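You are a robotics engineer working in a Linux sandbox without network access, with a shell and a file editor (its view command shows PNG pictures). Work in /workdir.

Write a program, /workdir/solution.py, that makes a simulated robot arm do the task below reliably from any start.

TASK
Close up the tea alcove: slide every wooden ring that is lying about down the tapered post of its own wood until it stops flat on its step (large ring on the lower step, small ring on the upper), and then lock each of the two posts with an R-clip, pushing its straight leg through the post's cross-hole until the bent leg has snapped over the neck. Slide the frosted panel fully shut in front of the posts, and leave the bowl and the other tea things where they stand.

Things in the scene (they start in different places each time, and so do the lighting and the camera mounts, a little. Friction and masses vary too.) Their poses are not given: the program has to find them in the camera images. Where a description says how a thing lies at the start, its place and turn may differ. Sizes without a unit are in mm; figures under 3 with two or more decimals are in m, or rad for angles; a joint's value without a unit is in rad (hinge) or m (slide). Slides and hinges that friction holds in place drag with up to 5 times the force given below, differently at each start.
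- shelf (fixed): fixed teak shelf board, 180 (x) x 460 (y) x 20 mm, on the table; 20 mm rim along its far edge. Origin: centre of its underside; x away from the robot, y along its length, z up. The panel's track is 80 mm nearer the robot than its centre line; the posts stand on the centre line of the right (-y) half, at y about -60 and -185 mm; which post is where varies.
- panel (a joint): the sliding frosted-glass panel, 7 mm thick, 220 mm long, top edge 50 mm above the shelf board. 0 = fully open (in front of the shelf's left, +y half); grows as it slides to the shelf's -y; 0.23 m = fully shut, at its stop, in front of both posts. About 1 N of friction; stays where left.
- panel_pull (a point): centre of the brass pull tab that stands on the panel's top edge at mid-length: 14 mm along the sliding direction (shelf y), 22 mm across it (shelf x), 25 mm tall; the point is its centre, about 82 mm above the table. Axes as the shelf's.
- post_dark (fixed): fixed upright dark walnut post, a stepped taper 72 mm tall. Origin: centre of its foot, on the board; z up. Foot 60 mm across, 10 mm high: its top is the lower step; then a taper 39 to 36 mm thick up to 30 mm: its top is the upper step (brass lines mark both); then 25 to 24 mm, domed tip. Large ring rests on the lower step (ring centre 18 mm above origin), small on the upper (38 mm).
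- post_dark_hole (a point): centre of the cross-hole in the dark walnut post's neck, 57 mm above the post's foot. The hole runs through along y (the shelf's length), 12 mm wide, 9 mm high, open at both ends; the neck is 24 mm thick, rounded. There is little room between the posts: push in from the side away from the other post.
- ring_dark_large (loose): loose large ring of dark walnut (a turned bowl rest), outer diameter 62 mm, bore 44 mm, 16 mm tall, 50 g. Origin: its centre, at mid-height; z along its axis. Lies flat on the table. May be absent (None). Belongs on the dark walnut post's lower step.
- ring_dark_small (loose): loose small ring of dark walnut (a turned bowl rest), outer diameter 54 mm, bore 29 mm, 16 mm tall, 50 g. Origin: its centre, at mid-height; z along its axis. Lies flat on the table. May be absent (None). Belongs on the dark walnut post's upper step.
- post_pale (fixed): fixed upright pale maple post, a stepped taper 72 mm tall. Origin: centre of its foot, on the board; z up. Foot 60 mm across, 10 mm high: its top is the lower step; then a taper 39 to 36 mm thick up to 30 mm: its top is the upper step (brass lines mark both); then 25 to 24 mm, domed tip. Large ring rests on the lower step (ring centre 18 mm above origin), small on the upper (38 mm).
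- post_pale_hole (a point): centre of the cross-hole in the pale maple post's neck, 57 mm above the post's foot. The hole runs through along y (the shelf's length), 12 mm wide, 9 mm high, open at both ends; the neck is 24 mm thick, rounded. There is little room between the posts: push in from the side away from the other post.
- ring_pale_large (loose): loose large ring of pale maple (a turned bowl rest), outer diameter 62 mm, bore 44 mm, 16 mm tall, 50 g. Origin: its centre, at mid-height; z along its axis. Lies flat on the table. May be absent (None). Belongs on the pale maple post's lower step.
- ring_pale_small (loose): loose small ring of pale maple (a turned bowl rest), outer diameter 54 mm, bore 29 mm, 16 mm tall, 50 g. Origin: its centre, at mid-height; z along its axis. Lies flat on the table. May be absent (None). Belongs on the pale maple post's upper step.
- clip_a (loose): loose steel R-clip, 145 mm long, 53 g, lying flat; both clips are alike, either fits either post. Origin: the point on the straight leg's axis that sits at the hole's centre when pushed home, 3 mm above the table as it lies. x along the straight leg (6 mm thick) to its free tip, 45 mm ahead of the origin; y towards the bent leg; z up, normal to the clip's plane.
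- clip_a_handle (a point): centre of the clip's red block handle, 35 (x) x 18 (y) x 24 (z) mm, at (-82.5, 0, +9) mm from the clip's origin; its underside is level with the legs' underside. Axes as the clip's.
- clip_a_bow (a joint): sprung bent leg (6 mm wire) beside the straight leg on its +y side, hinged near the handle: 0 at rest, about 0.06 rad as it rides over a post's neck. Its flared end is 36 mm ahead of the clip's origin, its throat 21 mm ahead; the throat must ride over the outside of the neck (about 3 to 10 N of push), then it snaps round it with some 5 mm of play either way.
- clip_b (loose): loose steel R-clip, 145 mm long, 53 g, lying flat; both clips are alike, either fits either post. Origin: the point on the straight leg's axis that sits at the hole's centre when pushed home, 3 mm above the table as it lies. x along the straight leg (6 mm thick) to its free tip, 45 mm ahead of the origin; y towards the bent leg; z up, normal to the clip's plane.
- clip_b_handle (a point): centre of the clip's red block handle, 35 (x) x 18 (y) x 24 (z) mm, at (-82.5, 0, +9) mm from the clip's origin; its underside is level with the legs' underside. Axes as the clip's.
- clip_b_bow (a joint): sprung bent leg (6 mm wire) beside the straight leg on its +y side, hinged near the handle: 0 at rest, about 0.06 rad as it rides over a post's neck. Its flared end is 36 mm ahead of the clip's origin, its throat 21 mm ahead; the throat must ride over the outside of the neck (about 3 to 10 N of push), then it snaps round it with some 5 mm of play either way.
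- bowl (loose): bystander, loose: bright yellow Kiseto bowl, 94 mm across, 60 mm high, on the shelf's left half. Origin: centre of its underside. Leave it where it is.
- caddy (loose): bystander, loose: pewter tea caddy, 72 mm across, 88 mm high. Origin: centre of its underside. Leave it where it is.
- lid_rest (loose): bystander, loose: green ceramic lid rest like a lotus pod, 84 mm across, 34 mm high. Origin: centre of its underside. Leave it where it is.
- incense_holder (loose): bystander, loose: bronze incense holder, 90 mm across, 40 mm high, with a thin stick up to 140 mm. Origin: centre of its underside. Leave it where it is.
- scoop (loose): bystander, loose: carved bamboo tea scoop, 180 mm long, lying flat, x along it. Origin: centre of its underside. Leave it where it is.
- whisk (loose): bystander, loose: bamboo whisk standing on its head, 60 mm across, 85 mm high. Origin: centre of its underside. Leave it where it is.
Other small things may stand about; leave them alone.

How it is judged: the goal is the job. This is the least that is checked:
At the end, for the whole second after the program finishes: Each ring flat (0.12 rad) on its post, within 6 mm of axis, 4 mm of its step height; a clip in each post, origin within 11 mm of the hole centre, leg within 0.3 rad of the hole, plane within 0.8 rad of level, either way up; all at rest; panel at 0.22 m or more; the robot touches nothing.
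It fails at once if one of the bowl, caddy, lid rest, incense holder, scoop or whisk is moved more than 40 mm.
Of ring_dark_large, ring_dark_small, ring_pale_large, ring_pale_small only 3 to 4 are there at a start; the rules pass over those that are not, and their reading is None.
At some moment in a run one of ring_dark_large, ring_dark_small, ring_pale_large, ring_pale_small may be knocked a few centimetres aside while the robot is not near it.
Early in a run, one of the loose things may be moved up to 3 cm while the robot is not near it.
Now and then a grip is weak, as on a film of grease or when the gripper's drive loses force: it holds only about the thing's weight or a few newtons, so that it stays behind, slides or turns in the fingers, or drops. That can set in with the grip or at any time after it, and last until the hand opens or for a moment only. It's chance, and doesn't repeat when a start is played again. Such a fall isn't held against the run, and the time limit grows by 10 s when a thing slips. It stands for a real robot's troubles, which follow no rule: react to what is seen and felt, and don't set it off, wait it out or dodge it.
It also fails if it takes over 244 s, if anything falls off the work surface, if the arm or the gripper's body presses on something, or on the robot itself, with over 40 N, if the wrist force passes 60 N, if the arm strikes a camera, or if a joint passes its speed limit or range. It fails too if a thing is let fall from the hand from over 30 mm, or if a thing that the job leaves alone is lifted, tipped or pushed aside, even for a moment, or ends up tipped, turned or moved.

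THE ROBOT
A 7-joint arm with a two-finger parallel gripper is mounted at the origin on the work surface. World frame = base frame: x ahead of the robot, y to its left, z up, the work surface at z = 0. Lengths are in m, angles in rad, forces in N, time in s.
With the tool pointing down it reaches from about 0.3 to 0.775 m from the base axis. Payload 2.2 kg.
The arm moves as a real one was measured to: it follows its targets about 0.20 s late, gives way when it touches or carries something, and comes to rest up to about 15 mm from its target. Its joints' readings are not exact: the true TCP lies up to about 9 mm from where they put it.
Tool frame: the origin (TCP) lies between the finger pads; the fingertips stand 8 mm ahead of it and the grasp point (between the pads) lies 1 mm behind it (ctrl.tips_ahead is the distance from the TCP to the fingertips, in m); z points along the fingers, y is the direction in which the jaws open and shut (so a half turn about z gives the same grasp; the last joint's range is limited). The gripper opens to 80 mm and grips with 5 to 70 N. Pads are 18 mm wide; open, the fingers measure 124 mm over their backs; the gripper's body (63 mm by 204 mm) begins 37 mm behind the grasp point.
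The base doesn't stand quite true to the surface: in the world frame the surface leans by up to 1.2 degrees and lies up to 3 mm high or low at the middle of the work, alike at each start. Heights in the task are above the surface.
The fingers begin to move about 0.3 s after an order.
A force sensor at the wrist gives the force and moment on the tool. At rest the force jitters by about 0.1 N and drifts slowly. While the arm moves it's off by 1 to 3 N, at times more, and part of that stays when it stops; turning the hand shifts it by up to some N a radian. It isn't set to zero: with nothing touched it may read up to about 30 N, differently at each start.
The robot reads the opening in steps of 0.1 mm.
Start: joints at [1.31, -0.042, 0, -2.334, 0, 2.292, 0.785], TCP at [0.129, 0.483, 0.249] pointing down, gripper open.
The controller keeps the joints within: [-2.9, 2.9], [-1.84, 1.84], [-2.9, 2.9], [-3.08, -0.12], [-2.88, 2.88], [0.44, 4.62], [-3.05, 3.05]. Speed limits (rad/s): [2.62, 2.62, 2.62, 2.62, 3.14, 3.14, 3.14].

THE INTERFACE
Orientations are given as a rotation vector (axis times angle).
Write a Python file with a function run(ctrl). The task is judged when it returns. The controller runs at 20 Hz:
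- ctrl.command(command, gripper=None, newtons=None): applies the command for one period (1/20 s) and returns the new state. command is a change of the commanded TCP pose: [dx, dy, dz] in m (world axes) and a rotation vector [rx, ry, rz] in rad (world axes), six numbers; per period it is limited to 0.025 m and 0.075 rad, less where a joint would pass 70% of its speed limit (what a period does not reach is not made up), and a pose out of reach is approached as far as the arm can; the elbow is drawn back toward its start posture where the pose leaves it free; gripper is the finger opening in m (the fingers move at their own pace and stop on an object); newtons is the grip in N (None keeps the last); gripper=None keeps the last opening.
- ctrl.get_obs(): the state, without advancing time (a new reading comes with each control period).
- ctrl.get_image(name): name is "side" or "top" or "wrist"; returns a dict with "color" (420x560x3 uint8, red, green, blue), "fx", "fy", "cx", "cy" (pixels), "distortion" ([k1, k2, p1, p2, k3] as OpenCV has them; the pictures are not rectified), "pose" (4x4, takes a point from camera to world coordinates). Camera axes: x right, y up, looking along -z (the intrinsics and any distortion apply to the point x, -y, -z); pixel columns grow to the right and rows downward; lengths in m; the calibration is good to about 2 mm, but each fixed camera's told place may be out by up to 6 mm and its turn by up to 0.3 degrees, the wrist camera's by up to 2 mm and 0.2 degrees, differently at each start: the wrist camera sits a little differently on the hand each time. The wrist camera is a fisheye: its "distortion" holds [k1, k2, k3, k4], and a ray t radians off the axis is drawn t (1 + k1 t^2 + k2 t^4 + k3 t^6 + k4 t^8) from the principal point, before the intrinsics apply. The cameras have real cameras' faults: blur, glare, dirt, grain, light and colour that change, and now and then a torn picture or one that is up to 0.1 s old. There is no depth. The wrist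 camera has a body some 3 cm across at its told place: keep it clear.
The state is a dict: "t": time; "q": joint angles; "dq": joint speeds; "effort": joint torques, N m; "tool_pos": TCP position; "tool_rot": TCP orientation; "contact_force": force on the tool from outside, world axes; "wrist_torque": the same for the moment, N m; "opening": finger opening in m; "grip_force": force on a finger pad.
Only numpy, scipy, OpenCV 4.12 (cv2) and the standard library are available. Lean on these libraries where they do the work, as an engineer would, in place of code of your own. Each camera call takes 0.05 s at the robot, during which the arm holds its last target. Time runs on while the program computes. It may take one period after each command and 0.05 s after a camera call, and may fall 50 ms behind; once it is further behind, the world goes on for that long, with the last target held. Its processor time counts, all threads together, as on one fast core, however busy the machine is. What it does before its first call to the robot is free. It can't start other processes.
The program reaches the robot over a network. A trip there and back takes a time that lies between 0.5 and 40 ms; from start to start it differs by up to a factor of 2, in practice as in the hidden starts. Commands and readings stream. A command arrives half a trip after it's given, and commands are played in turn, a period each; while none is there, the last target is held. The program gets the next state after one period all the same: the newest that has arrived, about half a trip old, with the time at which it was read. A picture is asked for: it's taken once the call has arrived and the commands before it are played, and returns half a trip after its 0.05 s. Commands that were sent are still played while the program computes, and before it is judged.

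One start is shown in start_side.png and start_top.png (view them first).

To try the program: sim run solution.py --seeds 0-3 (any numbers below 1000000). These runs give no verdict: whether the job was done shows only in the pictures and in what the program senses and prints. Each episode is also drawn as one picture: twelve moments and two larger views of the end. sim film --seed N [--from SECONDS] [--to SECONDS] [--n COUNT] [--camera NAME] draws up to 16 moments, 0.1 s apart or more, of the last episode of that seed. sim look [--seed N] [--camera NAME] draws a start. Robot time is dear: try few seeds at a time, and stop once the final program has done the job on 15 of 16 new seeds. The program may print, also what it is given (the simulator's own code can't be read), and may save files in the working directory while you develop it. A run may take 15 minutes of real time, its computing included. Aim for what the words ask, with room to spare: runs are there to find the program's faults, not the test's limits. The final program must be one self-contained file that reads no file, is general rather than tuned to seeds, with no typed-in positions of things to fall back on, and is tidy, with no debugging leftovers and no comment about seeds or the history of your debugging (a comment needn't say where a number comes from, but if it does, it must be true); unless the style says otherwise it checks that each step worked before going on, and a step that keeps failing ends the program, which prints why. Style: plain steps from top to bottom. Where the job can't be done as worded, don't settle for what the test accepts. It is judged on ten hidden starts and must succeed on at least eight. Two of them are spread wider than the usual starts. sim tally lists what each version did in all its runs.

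View /workdir/start_side.png

View /workdir/start_top.png

```bash
cd /workdir; ls -la; sim --help; sim run --help; sim look --help; sim film --help; nproc; python3 -c "import cv2,scipy,numpy;print(cv2.__version__,scipy.__version__,numpy.__version__)"; pip list 2>/dev/null
```

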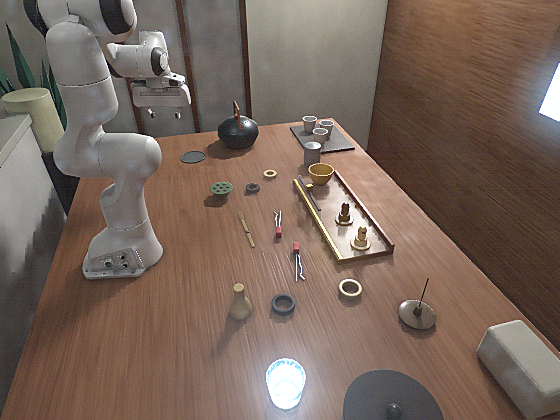

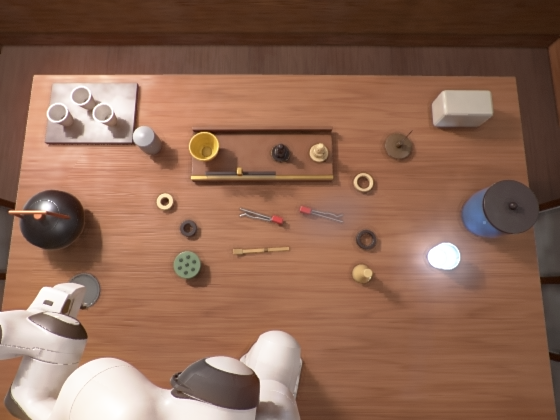

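```text
total 704
drwxr-xr-x  3 agent agent   4096 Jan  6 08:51 .
drwxr-xr-x 23 root  root    4096 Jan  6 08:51 ..
drwxr-xr-x  2 agent agent   4096 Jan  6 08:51 pics
-rw-r--r--  1 agent agent 441580 Jan  1  1970 start_side.png
-rw-r--r--  1 agent agent 263999 Jan  1  1970 start_top.png
usage: sim [-h] {run,look,film,tally} ...

positional arguments:
  {run,look,film,tally}

options:
  -h, --help            show this help message and exit
usage: sim run [-h] [--seeds SEEDS] [--film] program

positional arguments:
  program

options:
  -h, --help     show this help message and exit
  --seeds SEEDS
  --film
usage: sim look [-h] [--seed SEED] [--camera CAMERA]

options:
  -h, --help       show this help message and exit
  --seed SEED
  --camera CAMERA
usage: sim film [-h] [--seed SEED] [--from START] [--to STOP] [--n N]
                [--camera CAMERA]

options:
  -h, --help       show this help message and exit
  --seed SEED
  --from START
  --to STOP
  --n N
  --camera CAMERA
4
4.12.0 1.16.1 2.3.5
```

```bash
cd /workdir; for s in 1 2 3 4 5 6; do sim look --seed $s --camera top; done; sim look --seed 1 --camera wrist; sim look --seed 1; ls pics; sim tally
```

```text
picture: /workdir/pics/look_1.png
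picture: /workdir/pics/look_2.png
picture: /workdir/pics/look_3.png
picture: /workdir/pics/look_4.png
picture: /workdir/pics/look_5.png
picture: /workdir/pics/look_6.png
picture: /workdir/pics/look_7.png
picture: /workdir/pics/look_8.png
look_1.png
look_2.png
look_3.png
look_4.png
look_5.png
look_6.png
look_7.png
look_8.png
no runs yet
```

```bash
cd /workdir; python3 -c "
import cv2,numpy as np
im=[cv2.imread(f'pics/look_{i}.png') for i in range(1,9)]
print([i.shape for i in im])
cv2.imwrite('m.png',np.vstack([np.hstack(im[0:3]),np.hstack(im[3:6])]))
"
```

View /workdir/m.png

View /workdir/pics/look_7.png

```text
[(420, 560, 3), (420, 560, 3), (420, 560, 3), (420, 560, 3), (420, 560, 3), (420, 560, 3), (420, 560, 3), (420, 560, 3)]
```

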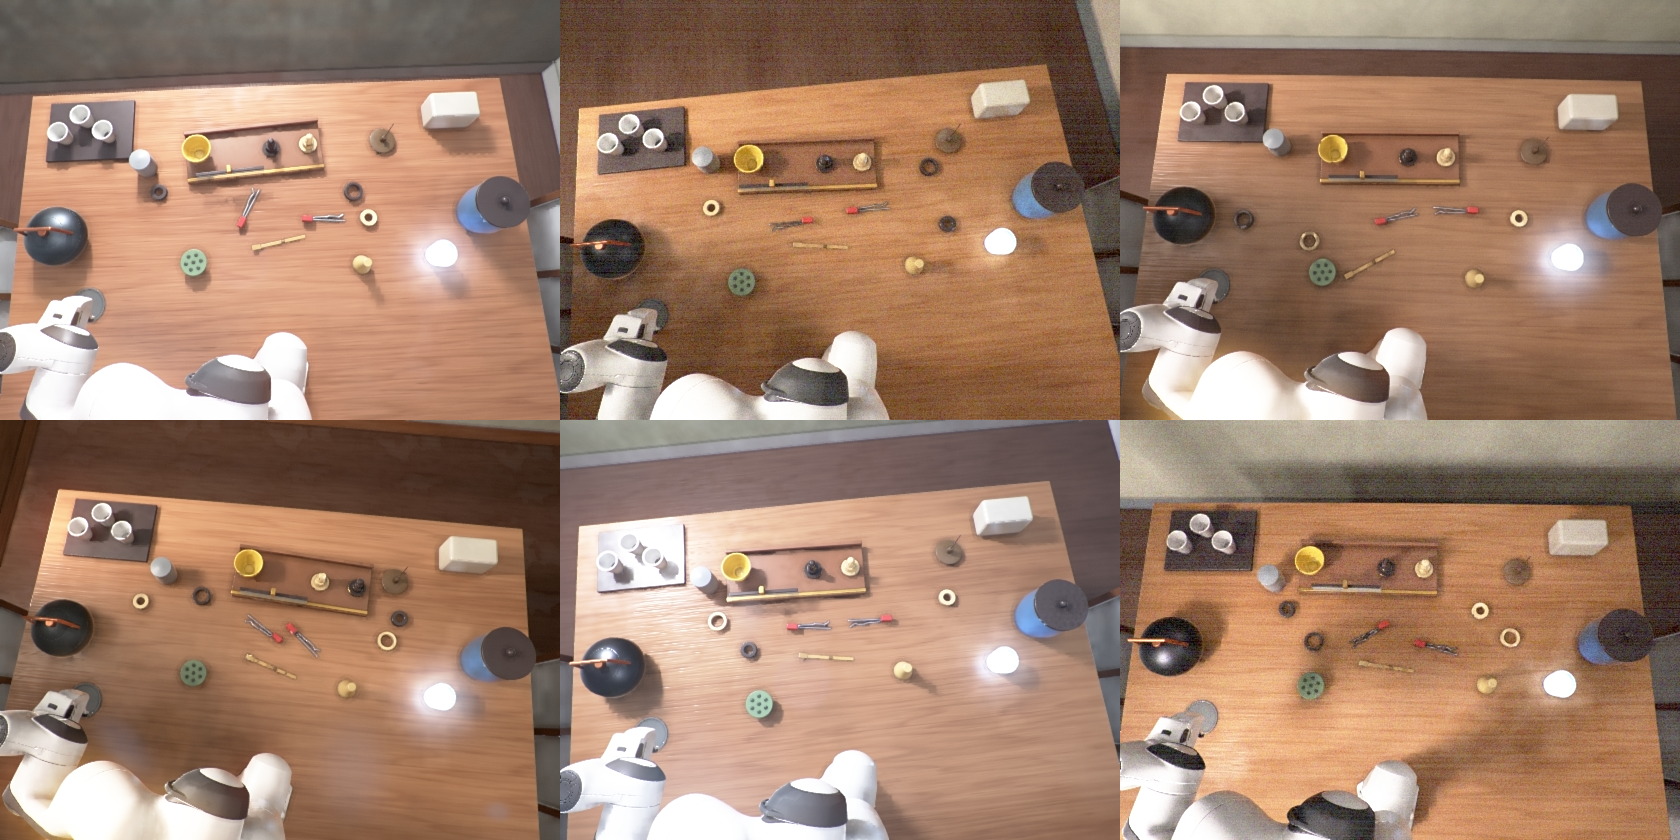

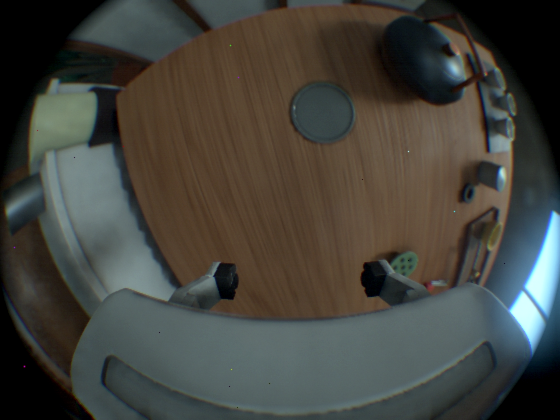

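```bash
cd /workdir; mkdir -p data dev; cat > dev/cap.py <<'E'
import pickle,time,numpy as np
def run(ctrl):
    d={'obs':ctrl.get_obs()}
    for n in ('top','side','wrist'):
        d[n]=[ctrl.get_image(n) for _ in range(3 if n!='wrist' else 1)]
    k='%d'%(time.time()*1000)
    pickle.dump(d,open(f'/workdir/data/start_{k}.pkl','wb'))
    print(k)
    np.set_printoptions(precision=4,suppress=True)
    print([a for a in dir(ctrl) if a[0]!='_'],ctrl.tips_ahead)
    print(d['obs'])
    for n in ('top','side','wrist'): print(n,{k:v for k,v in d[n][0].items() if k!='color'})
E
time sim run dev/cap.py --seeds 0-1
```

```text
seed 0: ran (1.83 s)
  peaks (forces smoothed over 0.04 s; joint_speed as a share of its limit): {'wrist_N': 0.04, 'joint_speed': 0.0}
  printed:
    1799225732950
    ['MotionError', 'command', 'get_image', 'get_obs', 'tips_ahead'] 0.008
    {'t': 0.0, 'q': array([ 1.3099, -0.0424,  0.0001, -2.334 , -0.    ,  2.2923,  0.7854]), 'dq': array([-0.003 , -0.0009, -0.0026, -0.0001,  0.0016,  0.0046,  0.0004]), 'effort': array([ -0.1244, -26.8039,  -0.1558,  20.5371,   0.4669,   2.2159,
             0.0077]), 'tool_pos': array([0.129 , 0.4832, 0.2496]), 'tool_rot': array([-2.4911, -1.9135, -0.0009]), 'contact_force': array([  5.133 ,   9.813 , -16.4334]), 'wrist_torque': array([ 0.2614, -0.3233, -0.113 ]), 'grip_force': 0.0, 'opening': 0.08046}
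    top {'fx': 376.80125, 'fy': 376.74, 'cx': 274.90625, 'cy': 213.9625, 'distortion': array([-0.0498,  0.0519, -0.0003,  0.0008, -0.0152]), 'pose': array([[-0.0257,  0.9786, -0.2042,  0.2232],
           [-0.9996, -0.0276, -0.0062, -0.0267],
           [-0.0117,  0.2039,  0.9789,  1.1945],
           [ 0.    ,  0.    ,  0.    ,  1.    ]])}
    side {'fx': 374.346875, 'fy': 374.346875, 'cx': 279.79749999999996, 'cy': 209.329375, 'distortion': array([0., 0., 0., 0., 0.]), 'pose': array([[ 0.9618,  0.1572, -0.2243,  0.2026],
           [-0.2739,  0.5586, -0.7829, -0.9102],
           [ 0.0023,  0.8144,  0.5803,  0.7366],
           [ 0.    ,  0.    ,  0.    ,  1.    ]])}
    wrist {'fx': 187.17125, 'fy': 187.495, 'cx': 290.3325, 'cy': 210.47125, 'distortion': array([-0.0184, -0.0068,  0.0014, -0.0001]), 'pose': array([[ 0.9663,  0.2418,  0.0877,  0.1391],
           [-0.2572,  0.9103,  0.3244,  0.5553],
           [-0.0014, -0.3361,  0.9418,  0.3351],
           [ 0.    ,  0.    ,  0.    ,  1.    ]])}
seed 1: ran (1.89 s)
  peaks (forces smoothed over 0.04 s; joint_speed as a share of its limit): {'wrist_N': 0.04, 'joint_speed': 0.0}
  printed:
    1799225732106
    ['MotionError', 'command', 'get_image', 'get_obs', 'tips_ahead'] 0.008
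    {'t': 0.0, 'q': array([ 1.3099, -0.0424,  0.0001, -2.334 ,  0.    ,  2.2923,  0.7854]), 'dq': array([-0.0026,  0.0002,  0.0032,  0.0025,  0.002 ,  0.0023,  0.0012]), 'effort': array([ -0.123 , -26.7933,  -0.1507,  20.5496,   0.4763,   2.22  ,
             0.0075]), 'tool_pos': array([0.129 , 0.4832, 0.2496]), 'tool_rot': array([-2.4911, -1.9135, -0.0009]), 'contact_force': array([ 1.4468, -9.3926, -4.2386]), 'wrist_torque': array([-0.1091,  0.0214, -0.0984]), 'grip_force': 0.0, 'opening': 0.08046}
    top {'fx': 376.80125, 'fy': 376.74, 'cx': 274.90625, 'cy': 213.9625, 'distortion': array([-0.0498,  0.0519, -0.0003,  0.0008, -0.0152]), 'pose': array([[-0.0403,  0.9764, -0.212 ,  0.2057],
           [-0.999 , -0.0434, -0.01  , -0.0163],
           [-0.019 ,  0.2114,  0.9772,  1.2157],
           [ 0.    ,  0.    ,  0.    ,  1.    ]])}
    side {'fx': 374.346875, 'fy': 374.346875, 'cx': 279.79749999999996, 'cy': 209.329375, 'distortion': array([0., 0., 0., 0., 0.]), 'pose': array([[ 0.9556,  0.1945, -0.2214,  0.2022],
           [-0.2935,  0.5585, -0.7758, -0.896 ],
           [-0.0273,  0.8063,  0.5908,  0.7512],
           [ 0.    ,  0.    ,  0.    ,  1.    ]])}
    wrist {'fx': 187.17125, 'fy': 187.495, 'cx': 290.3325, 'cy': 210.47125, 'distortion': array([-0.0184, -0.0068,  0.0014, -0.0001]), 'pose': array([[ 0.9663,  0.2418,  0.0877,  0.1391],
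           [-0.2572,  0.9103,  0.3244,  0.5553],
           [-0.0014, -0.3361,  0.9418,  0.3351],
           [ 0.    ,  0.    ,  0.    ,  1.    ]])}
2 run

real	0m6.663s
user	0m0.033s
sys	0m0.000s
```

```bash
cd /workdir; cat > dev/cap.py <<'E'
import pickle,time,numpy as np
def run(ctrl):
    d={'obs':ctrl.get_obs()}
    for n in ('top','side','wrist'):
        d[n]=[ctrl.get_image(n) for _ in range(3 if n=='top' else 1)]
    k='%d'%(time.time()*1000)
    pickle.dump(d,open(f'/workdir/data/start_{k}.pkl','wb'))
    print('KEY',k)
E
mv data/start_1799225732950.pkl data/s0.pkl; mv data/start_1799225732106.pkl data/s1.pkl
sim run dev/cap.py --seeds 2-23 > log.txt; awk '/^seed/{s=$2; sub(":","",s)} /KEY/{print "mv data/start_"$2".pkl data/s"s".pkl"}' log.txt | sh; ls data
cat > dev/rect.py <<'E'
import pickle,cv2,numpy as np,sys
def proj(im,P):
    T=im['pose']; c=(P-T[:3,3])@T[:3,:3]*[1,-1,-1]
    x,y=c[...,0]/c[...,2],c[...,1]/c[...,2]
    k1,k2,p1,p2,k3=im['distortion']; r=x*x+y*y; f=1+k1*r+k2*r*r+k3*r**3
    return np.stack([im['fx']*(x*f+2*p1*x*y+p2*(r+2*x*x))+im['cx'],im['fy']*(y*f+p1*(r+2*y*y)+2*p2*x*y)+im['cy']],-1)
out=[]
for s in range(24):
    d=pickle.load(open(f'data/s{s}.pkl','rb'))
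    X,Y=np.meshgrid(np.arange(.85,.2,-.002),np.arange(.6,-.6,-.002),indexing='ij')
    uv=proj(d['top'][0],np.stack([X,Y,0*X+.01],-1)).astype('f4')
    c=np.median([i['color'] for i in d['top']],0).astype('u1')
    o=cv2.remap(c,uv[...,0],uv[...,1],cv2.INTER_CUBIC)[...,::-1].copy()
    cv2.putText(o,str(s),(5,20),0,.7,(0,255,0),2)
    out.append(o)
for k in range(2):
    cv2.imwrite(f'm{k}.png',np.vstack([np.hstack(out[k*12+i*3:k*12+i*3+3]) for i in range(4)]))
E
python3 dev/rect.py
```

View /workdir/m0.png

View /workdir/m1.png

```text
s0.pkl
s1.pkl
s10.pkl
s11.pkl
s12.pkl
s13.pkl
s14.pkl
s15.pkl
s16.pkl
s17.pkl
s18.pkl
s19.pkl
s2.pkl
s20.pkl
s21.pkl
s22.pkl
s23.pkl
s3.pkl
s4.pkl
s5.pkl
s6.pkl
s7.pkl
s8.pkl
s9.pkl
```

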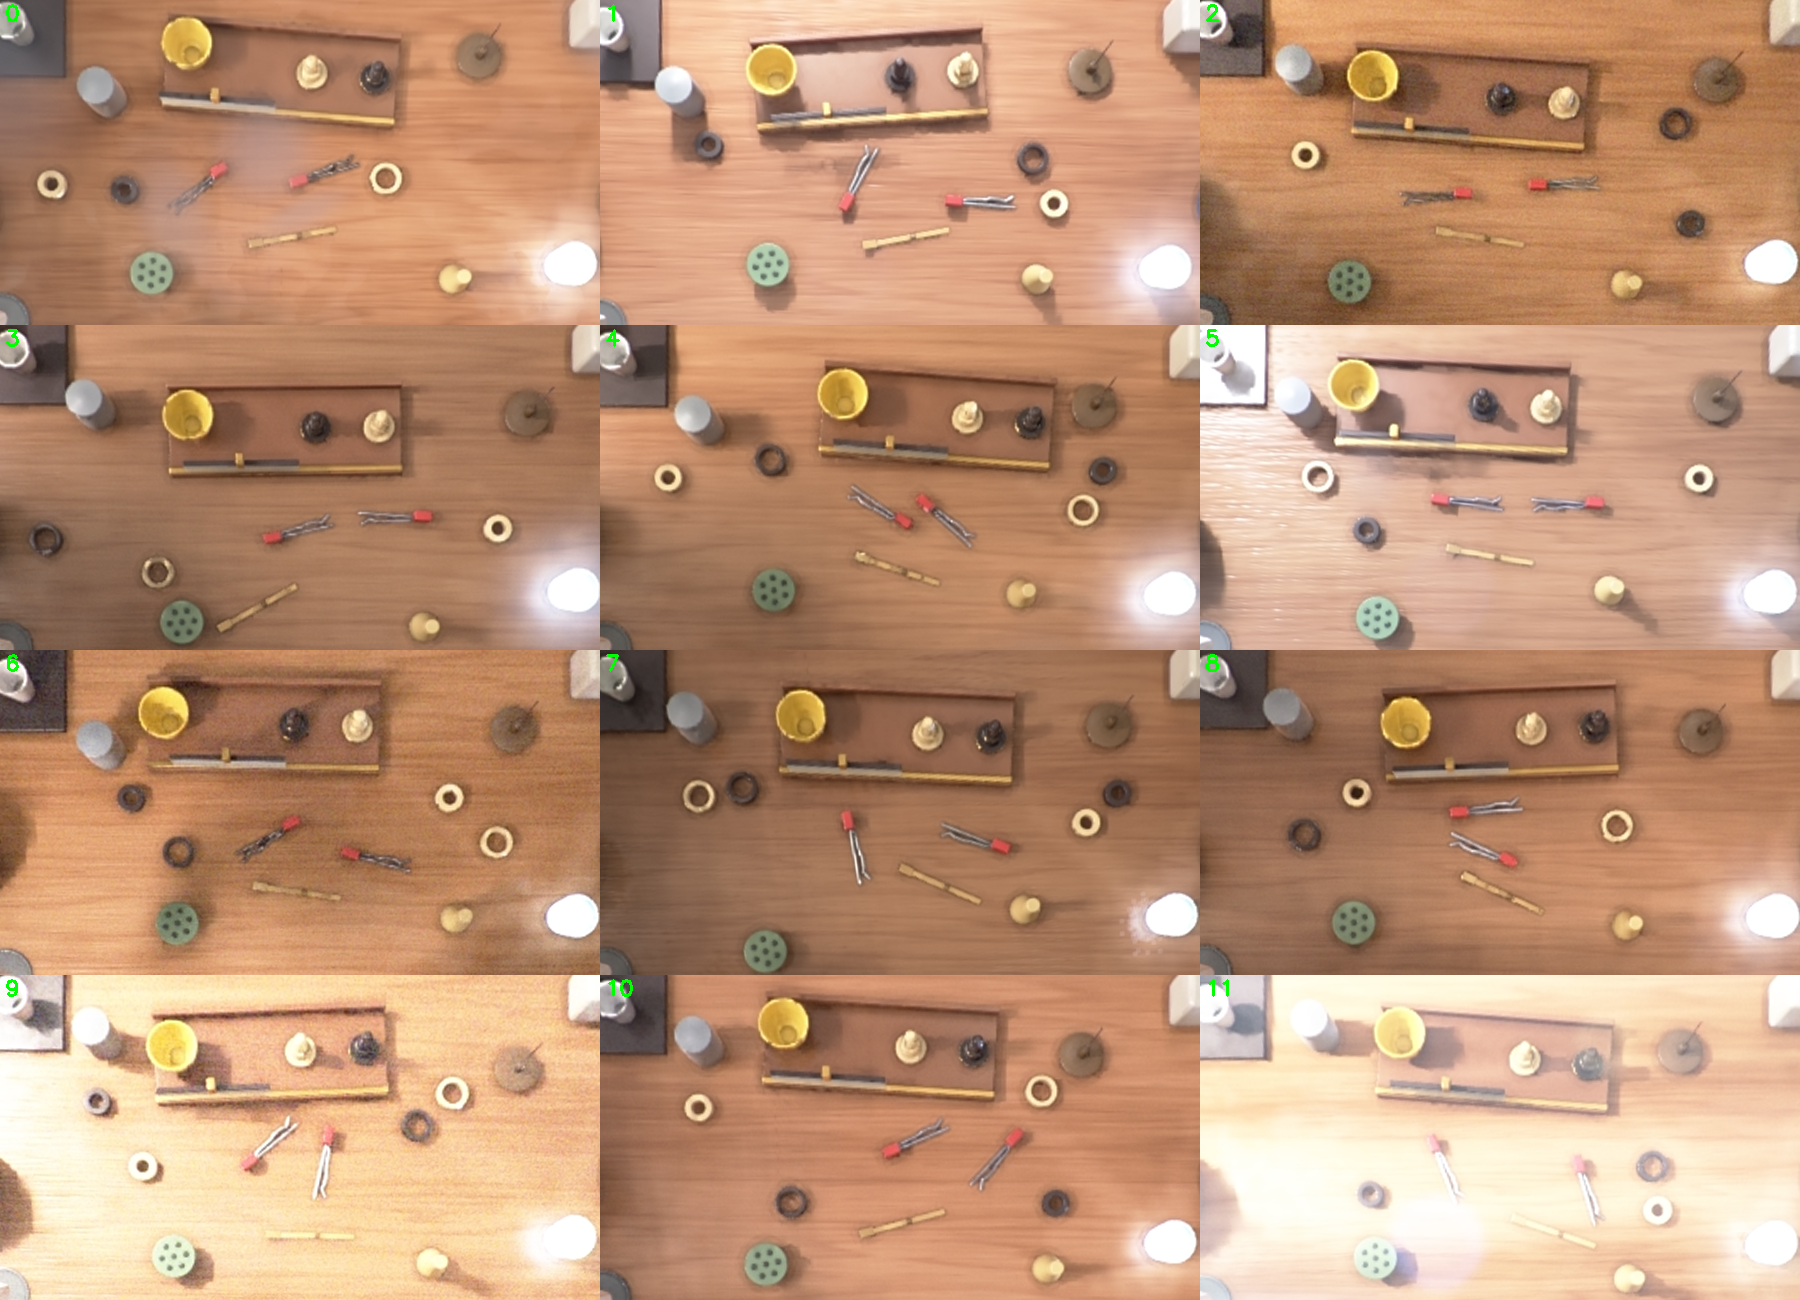

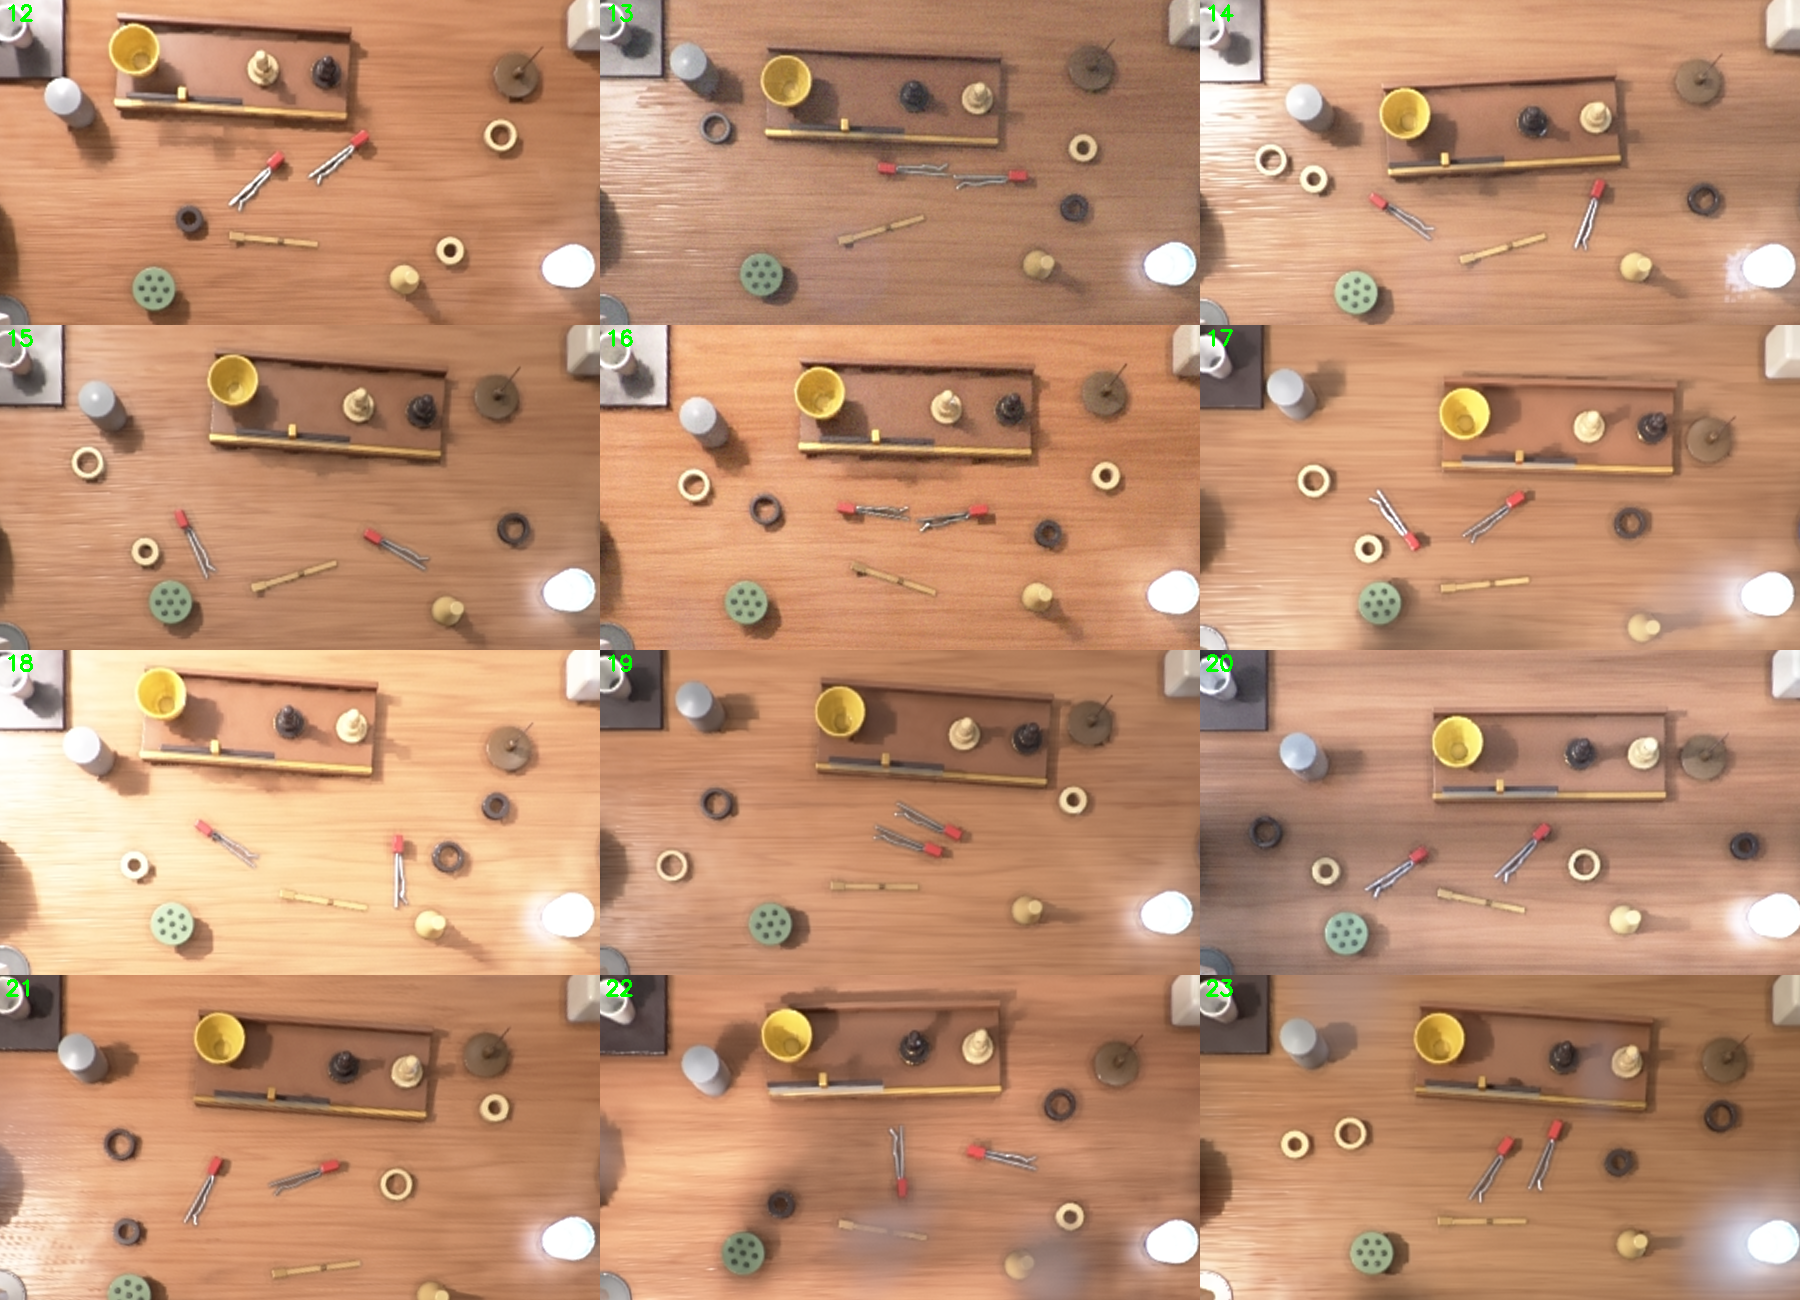

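```bash
cd /workdir; cat > dev/ex1.py <<'E'
import pickle,time,numpy as np
from scipy.spatial.transform import Rotation as Ro
def down(yaw): return Ro.from_euler('z',yaw)*Ro.from_euler('x',np.pi)
def run(ctrl):
    np.set_printoptions(precision=4,suppress=True)
    log=[];ims={}
    o=ctrl.get_obs(); S={'p':o['tool_pos'].copy(),'yaw':1.31}
    def step(p,yaw,g=None,n=None):
        d=np.r_[p-S['p'],0,0,yaw-S['yaw']]; S['p']=p.copy();S['yaw']=yaw
        o=ctrl.command(d,g,n); log.append((p.copy(),yaw,o)); return o
    def go(p,yaw,wait=12,v=.3):
        p=np.array(p,float);p0=S['p'].copy();y0=S['yaw']
        n=int(max(np.linalg.norm(p-p0)/v,abs(yaw-y0)/.9,.3)*20)+1
        for i in range(1,n+1):
            s=(1-np.cos(np.pi*i/n))/2; step(p0+(p-p0)*s,y0+(yaw-y0)*s)
        for i in range(wait): o=step(p,yaw)
        print(round(o['t'],2),p,(o['tool_pos']-p)*1e3,(Ro.from_rotvec(o['tool_rot'])*down(yaw).inv()).as_rotvec(),o['contact_force'])
    def snap(k): ims[k]=(ctrl.get_image('wrist'),ctrl.get_obs())
    go([.45,.1,.25],0);snap('a')
    go([.55,-.22,.2],0);snap('b')
    go([.55,-.39,.2],0);snap('c')
    go([.637,-.45,.2],1.57);snap('d')
    go([.637,-.30,.2],1.57);snap('d2')
    go([.637,-.28,.2],0);snap('d3')
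    go([.637,-.156,.13],0);snap('e')
    go([.637,-.016,.13],-1.57);snap('f')
    go([.637,-.016,.09],-1.57);snap('g')
    for d in ([0,0,.001],[0,0,.001],[0,0,.002],[0,0,.004],[0,0,-.002],[0,0,-.002],[0,0,-.004],[.002,0,0],[.002,0,0],[-.002,0,0],[-.002,0,0],[0,.002,0],[0,.002,0],[0,-.002,0],[0,-.002,0]):
        go(S['p']+d,-1.57,10)
    go([.637,-.016,.15],-1.57,1)
    go([.42,-.168,.09],0);snap('h')
    go([.42,-.168,.05],0);snap('i')
    go([.485,-.084,.07],.82);snap('j')
    go([.485,-.084,.07],2.39);snap('k')
    go([.485,-.084,.04],2.39);snap('l')
    for i in range(25): step(S['p'],2.39,0.0)
    snap('m')
    pickle.dump((log,ims),open('/workdir/data/ex1.pkl','wb'))
E
sim run dev/ex1.py --seeds 20; python3 -c "
import pickle,cv2,numpy as np
log,ims=pickle.load(open('data/ex1.pkl','rb'))
L=[v[0]['color'][...,::-1] for v in ims.values()]+[np.zeros((420,560,3),'u1')]*3
cv2.imwrite('m.png',np.vstack([np.hstack(L[i*3:i*3+3]) for i in range(5)]))
"
```

View /workdir/m.png

```text
seed 20: ran (40.58 s)
  peaks (forces smoothed over 0.04 s; joint_speed as a share of its limit): {'wrist_N': 3.13, 'joint_speed': 0.53}
  printed:
    2.28 [0.45 0.1  0.25] [-6.0918 -3.3173 -1.0916] [-0.015   0.0069  0.0233] [12.2652 -2.861   2.3777]
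    4.12 [ 0.55 -0.22  0.2 ] [-2.0654  2.1954 -2.8577] [-0.0146 -0.0058 -0.0004] [12.2807 -2.8059  2.0964]
    5.4 [ 0.55 -0.39  0.2 ] [-1.1214  4.7861 -2.4271] [-0.0127 -0.0041  0.0046] [12.2413 -2.8426  2.4402]
    7.83 [ 0.637 -0.45   0.2  ] [-0.3249  5.3804 -1.206 ] [ 0.0076 -0.0104 -0.0162] [10.6814 -1.8824  2.4287]
    9.07 [ 0.637 -0.3    0.2  ] [ 5.3113 -0.826  -3.4759] [0.0076 0.0104 0.0052] [10.5973 -2.3117  2.2757]
    11.5 [ 0.637 -0.28   0.2  ] [ 3.6382 -3.0316 -4.4745] [-0.0084  0.019   0.0194] [12.5001 -3.0152  2.1755]
    12.68 [ 0.637 -0.156  0.13 ] [ 5.3969 -0.2274 -5.4487] [0.014  0.008  0.0011] [12.266  -3.541   1.9035]
    15.11 [ 0.637 -0.016  0.13 ] [ 3.3289 -0.9625 -5.7646] [-0.0084  0.0213  0.0177] [11.7081 -4.8449  2.0149]
    16.14 [ 0.637 -0.016  0.09 ] [-3.3643  1.1162 -2.6617] [0.0111 0.0191 0.0078] [11.9267 -4.4362  2.234 ]
    17.07 [ 0.637 -0.016  0.091] [-3.4098  1.1086 -4.514 ] [0.0113 0.0196 0.0072] [11.8838 -4.6707  2.2668]
    17.93 [ 0.637 -0.016  0.092] [-3.4709  1.1329 -5.9617] [0.0112 0.0201 0.0072] [11.9533 -4.669   2.2971]
    18.77 [ 0.637 -0.016  0.094] [-2.8977  1.1616 -6.4721] [0.0112 0.018  0.0072] [11.7422 -4.7277  2.3674]
    19.62 [ 0.637 -0.016  0.098] [-1.3976  1.1985 -6.5105] [0.0111 0.0119 0.0073] [11.7757 -4.488   2.1228]
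    20.48 [ 0.637 -0.016  0.096] [-1.4408  1.1983 -4.592 ] [0.0113 0.0122 0.0072] [11.8896 -4.3745  2.1859]
    21.32 [ 0.637 -0.016  0.094] [-1.4666  1.1965 -2.6379] [0.0113 0.0123 0.0072] [11.8178 -4.4754  2.1153]
    22.18 [ 0.637 -0.016  0.09 ] [-1.5402  1.1649  1.1835] [0.0114 0.0126 0.0071] [11.786  -4.5378  2.2118]
    23.02 [ 0.639 -0.016  0.09 ] [-3.5705  1.2609  1.1075] [0.0114 0.0128 0.0072] [11.7811 -4.5849  2.1089]
    23.88 [ 0.641 -0.016  0.09 ] [-5.6055  1.3524  1.0177] [0.0114 0.0129 0.0073] [11.9826 -4.6608  2.1586]
    24.73 [ 0.639 -0.016  0.09 ] [-3.61    1.2505  1.0136] [0.0114 0.013  0.0072] [11.8837 -4.7198  2.0987]
    25.57 [ 0.637 -0.016  0.09 ] [-1.6126  1.1555  1.0114] [0.0113 0.013  0.0071] [11.7926 -4.6043  2.0674]
    26.43 [ 0.637 -0.014  0.09 ] [-1.5828  0.9523  0.993 ] [0.0123 0.013  0.0068] [11.7502 -4.8364  2.3627]
    27.27 [ 0.637 -0.012  0.09 ] [-1.5546  0.5997  0.9851] [0.0131 0.013  0.0066] [11.6361 -4.8245  2.2876]
    28.12 [ 0.637 -0.014  0.09 ] [-1.5706  1.811   0.9828] [0.0131 0.013  0.0054] [11.9606 -4.5226  1.9919]
    28.98 [ 0.637 -0.016  0.09 ] [-1.6117  1.7884  0.986 ] [0.0127 0.013  0.0027] [11.8417 -4.4374  2.3997]
    29.38 [ 0.637 -0.016  0.15 ] [  1.4765   1.8466 -43.0725] [0.0127 0.0038 0.0036] [12.0088 -3.5111  0.8558]
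    31.73 [ 0.42  -0.168  0.09 ] [ 4.3209 -0.3866 -5.1458] [ 0.0135  0.0145 -0.0206] [12.835  -2.916   2.0749]
    32.76 [ 0.42  -0.168  0.05 ] [-3.3171  3.3159  0.0329] [ 0.0135  0.0098 -0.0161] [12.3466 -2.6056  2.1396]
    34.39 [ 0.485 -0.084  0.07 ] [-3.1853  1.7341  1.5435] [ 0.0041 -0.0122 -0.0174] [10.9998 -2.2264  2.3926]
    36.83 [ 0.485 -0.084  0.07 ] [-3.6017  1.0768  0.2664] [-0.0014 -0.0078 -0.0111] [ 9.9446 -3.0976  2.2094]
    37.86 [ 0.485 -0.084  0.04 ] [-5.3691  0.7552  0.9651] [-0.0057  0.0134 -0.0046] [ 9.8914 -2.8005  2.4369]
seed 20 drawn, picture: /workdir/pics/film_25_20.png
1 run
```

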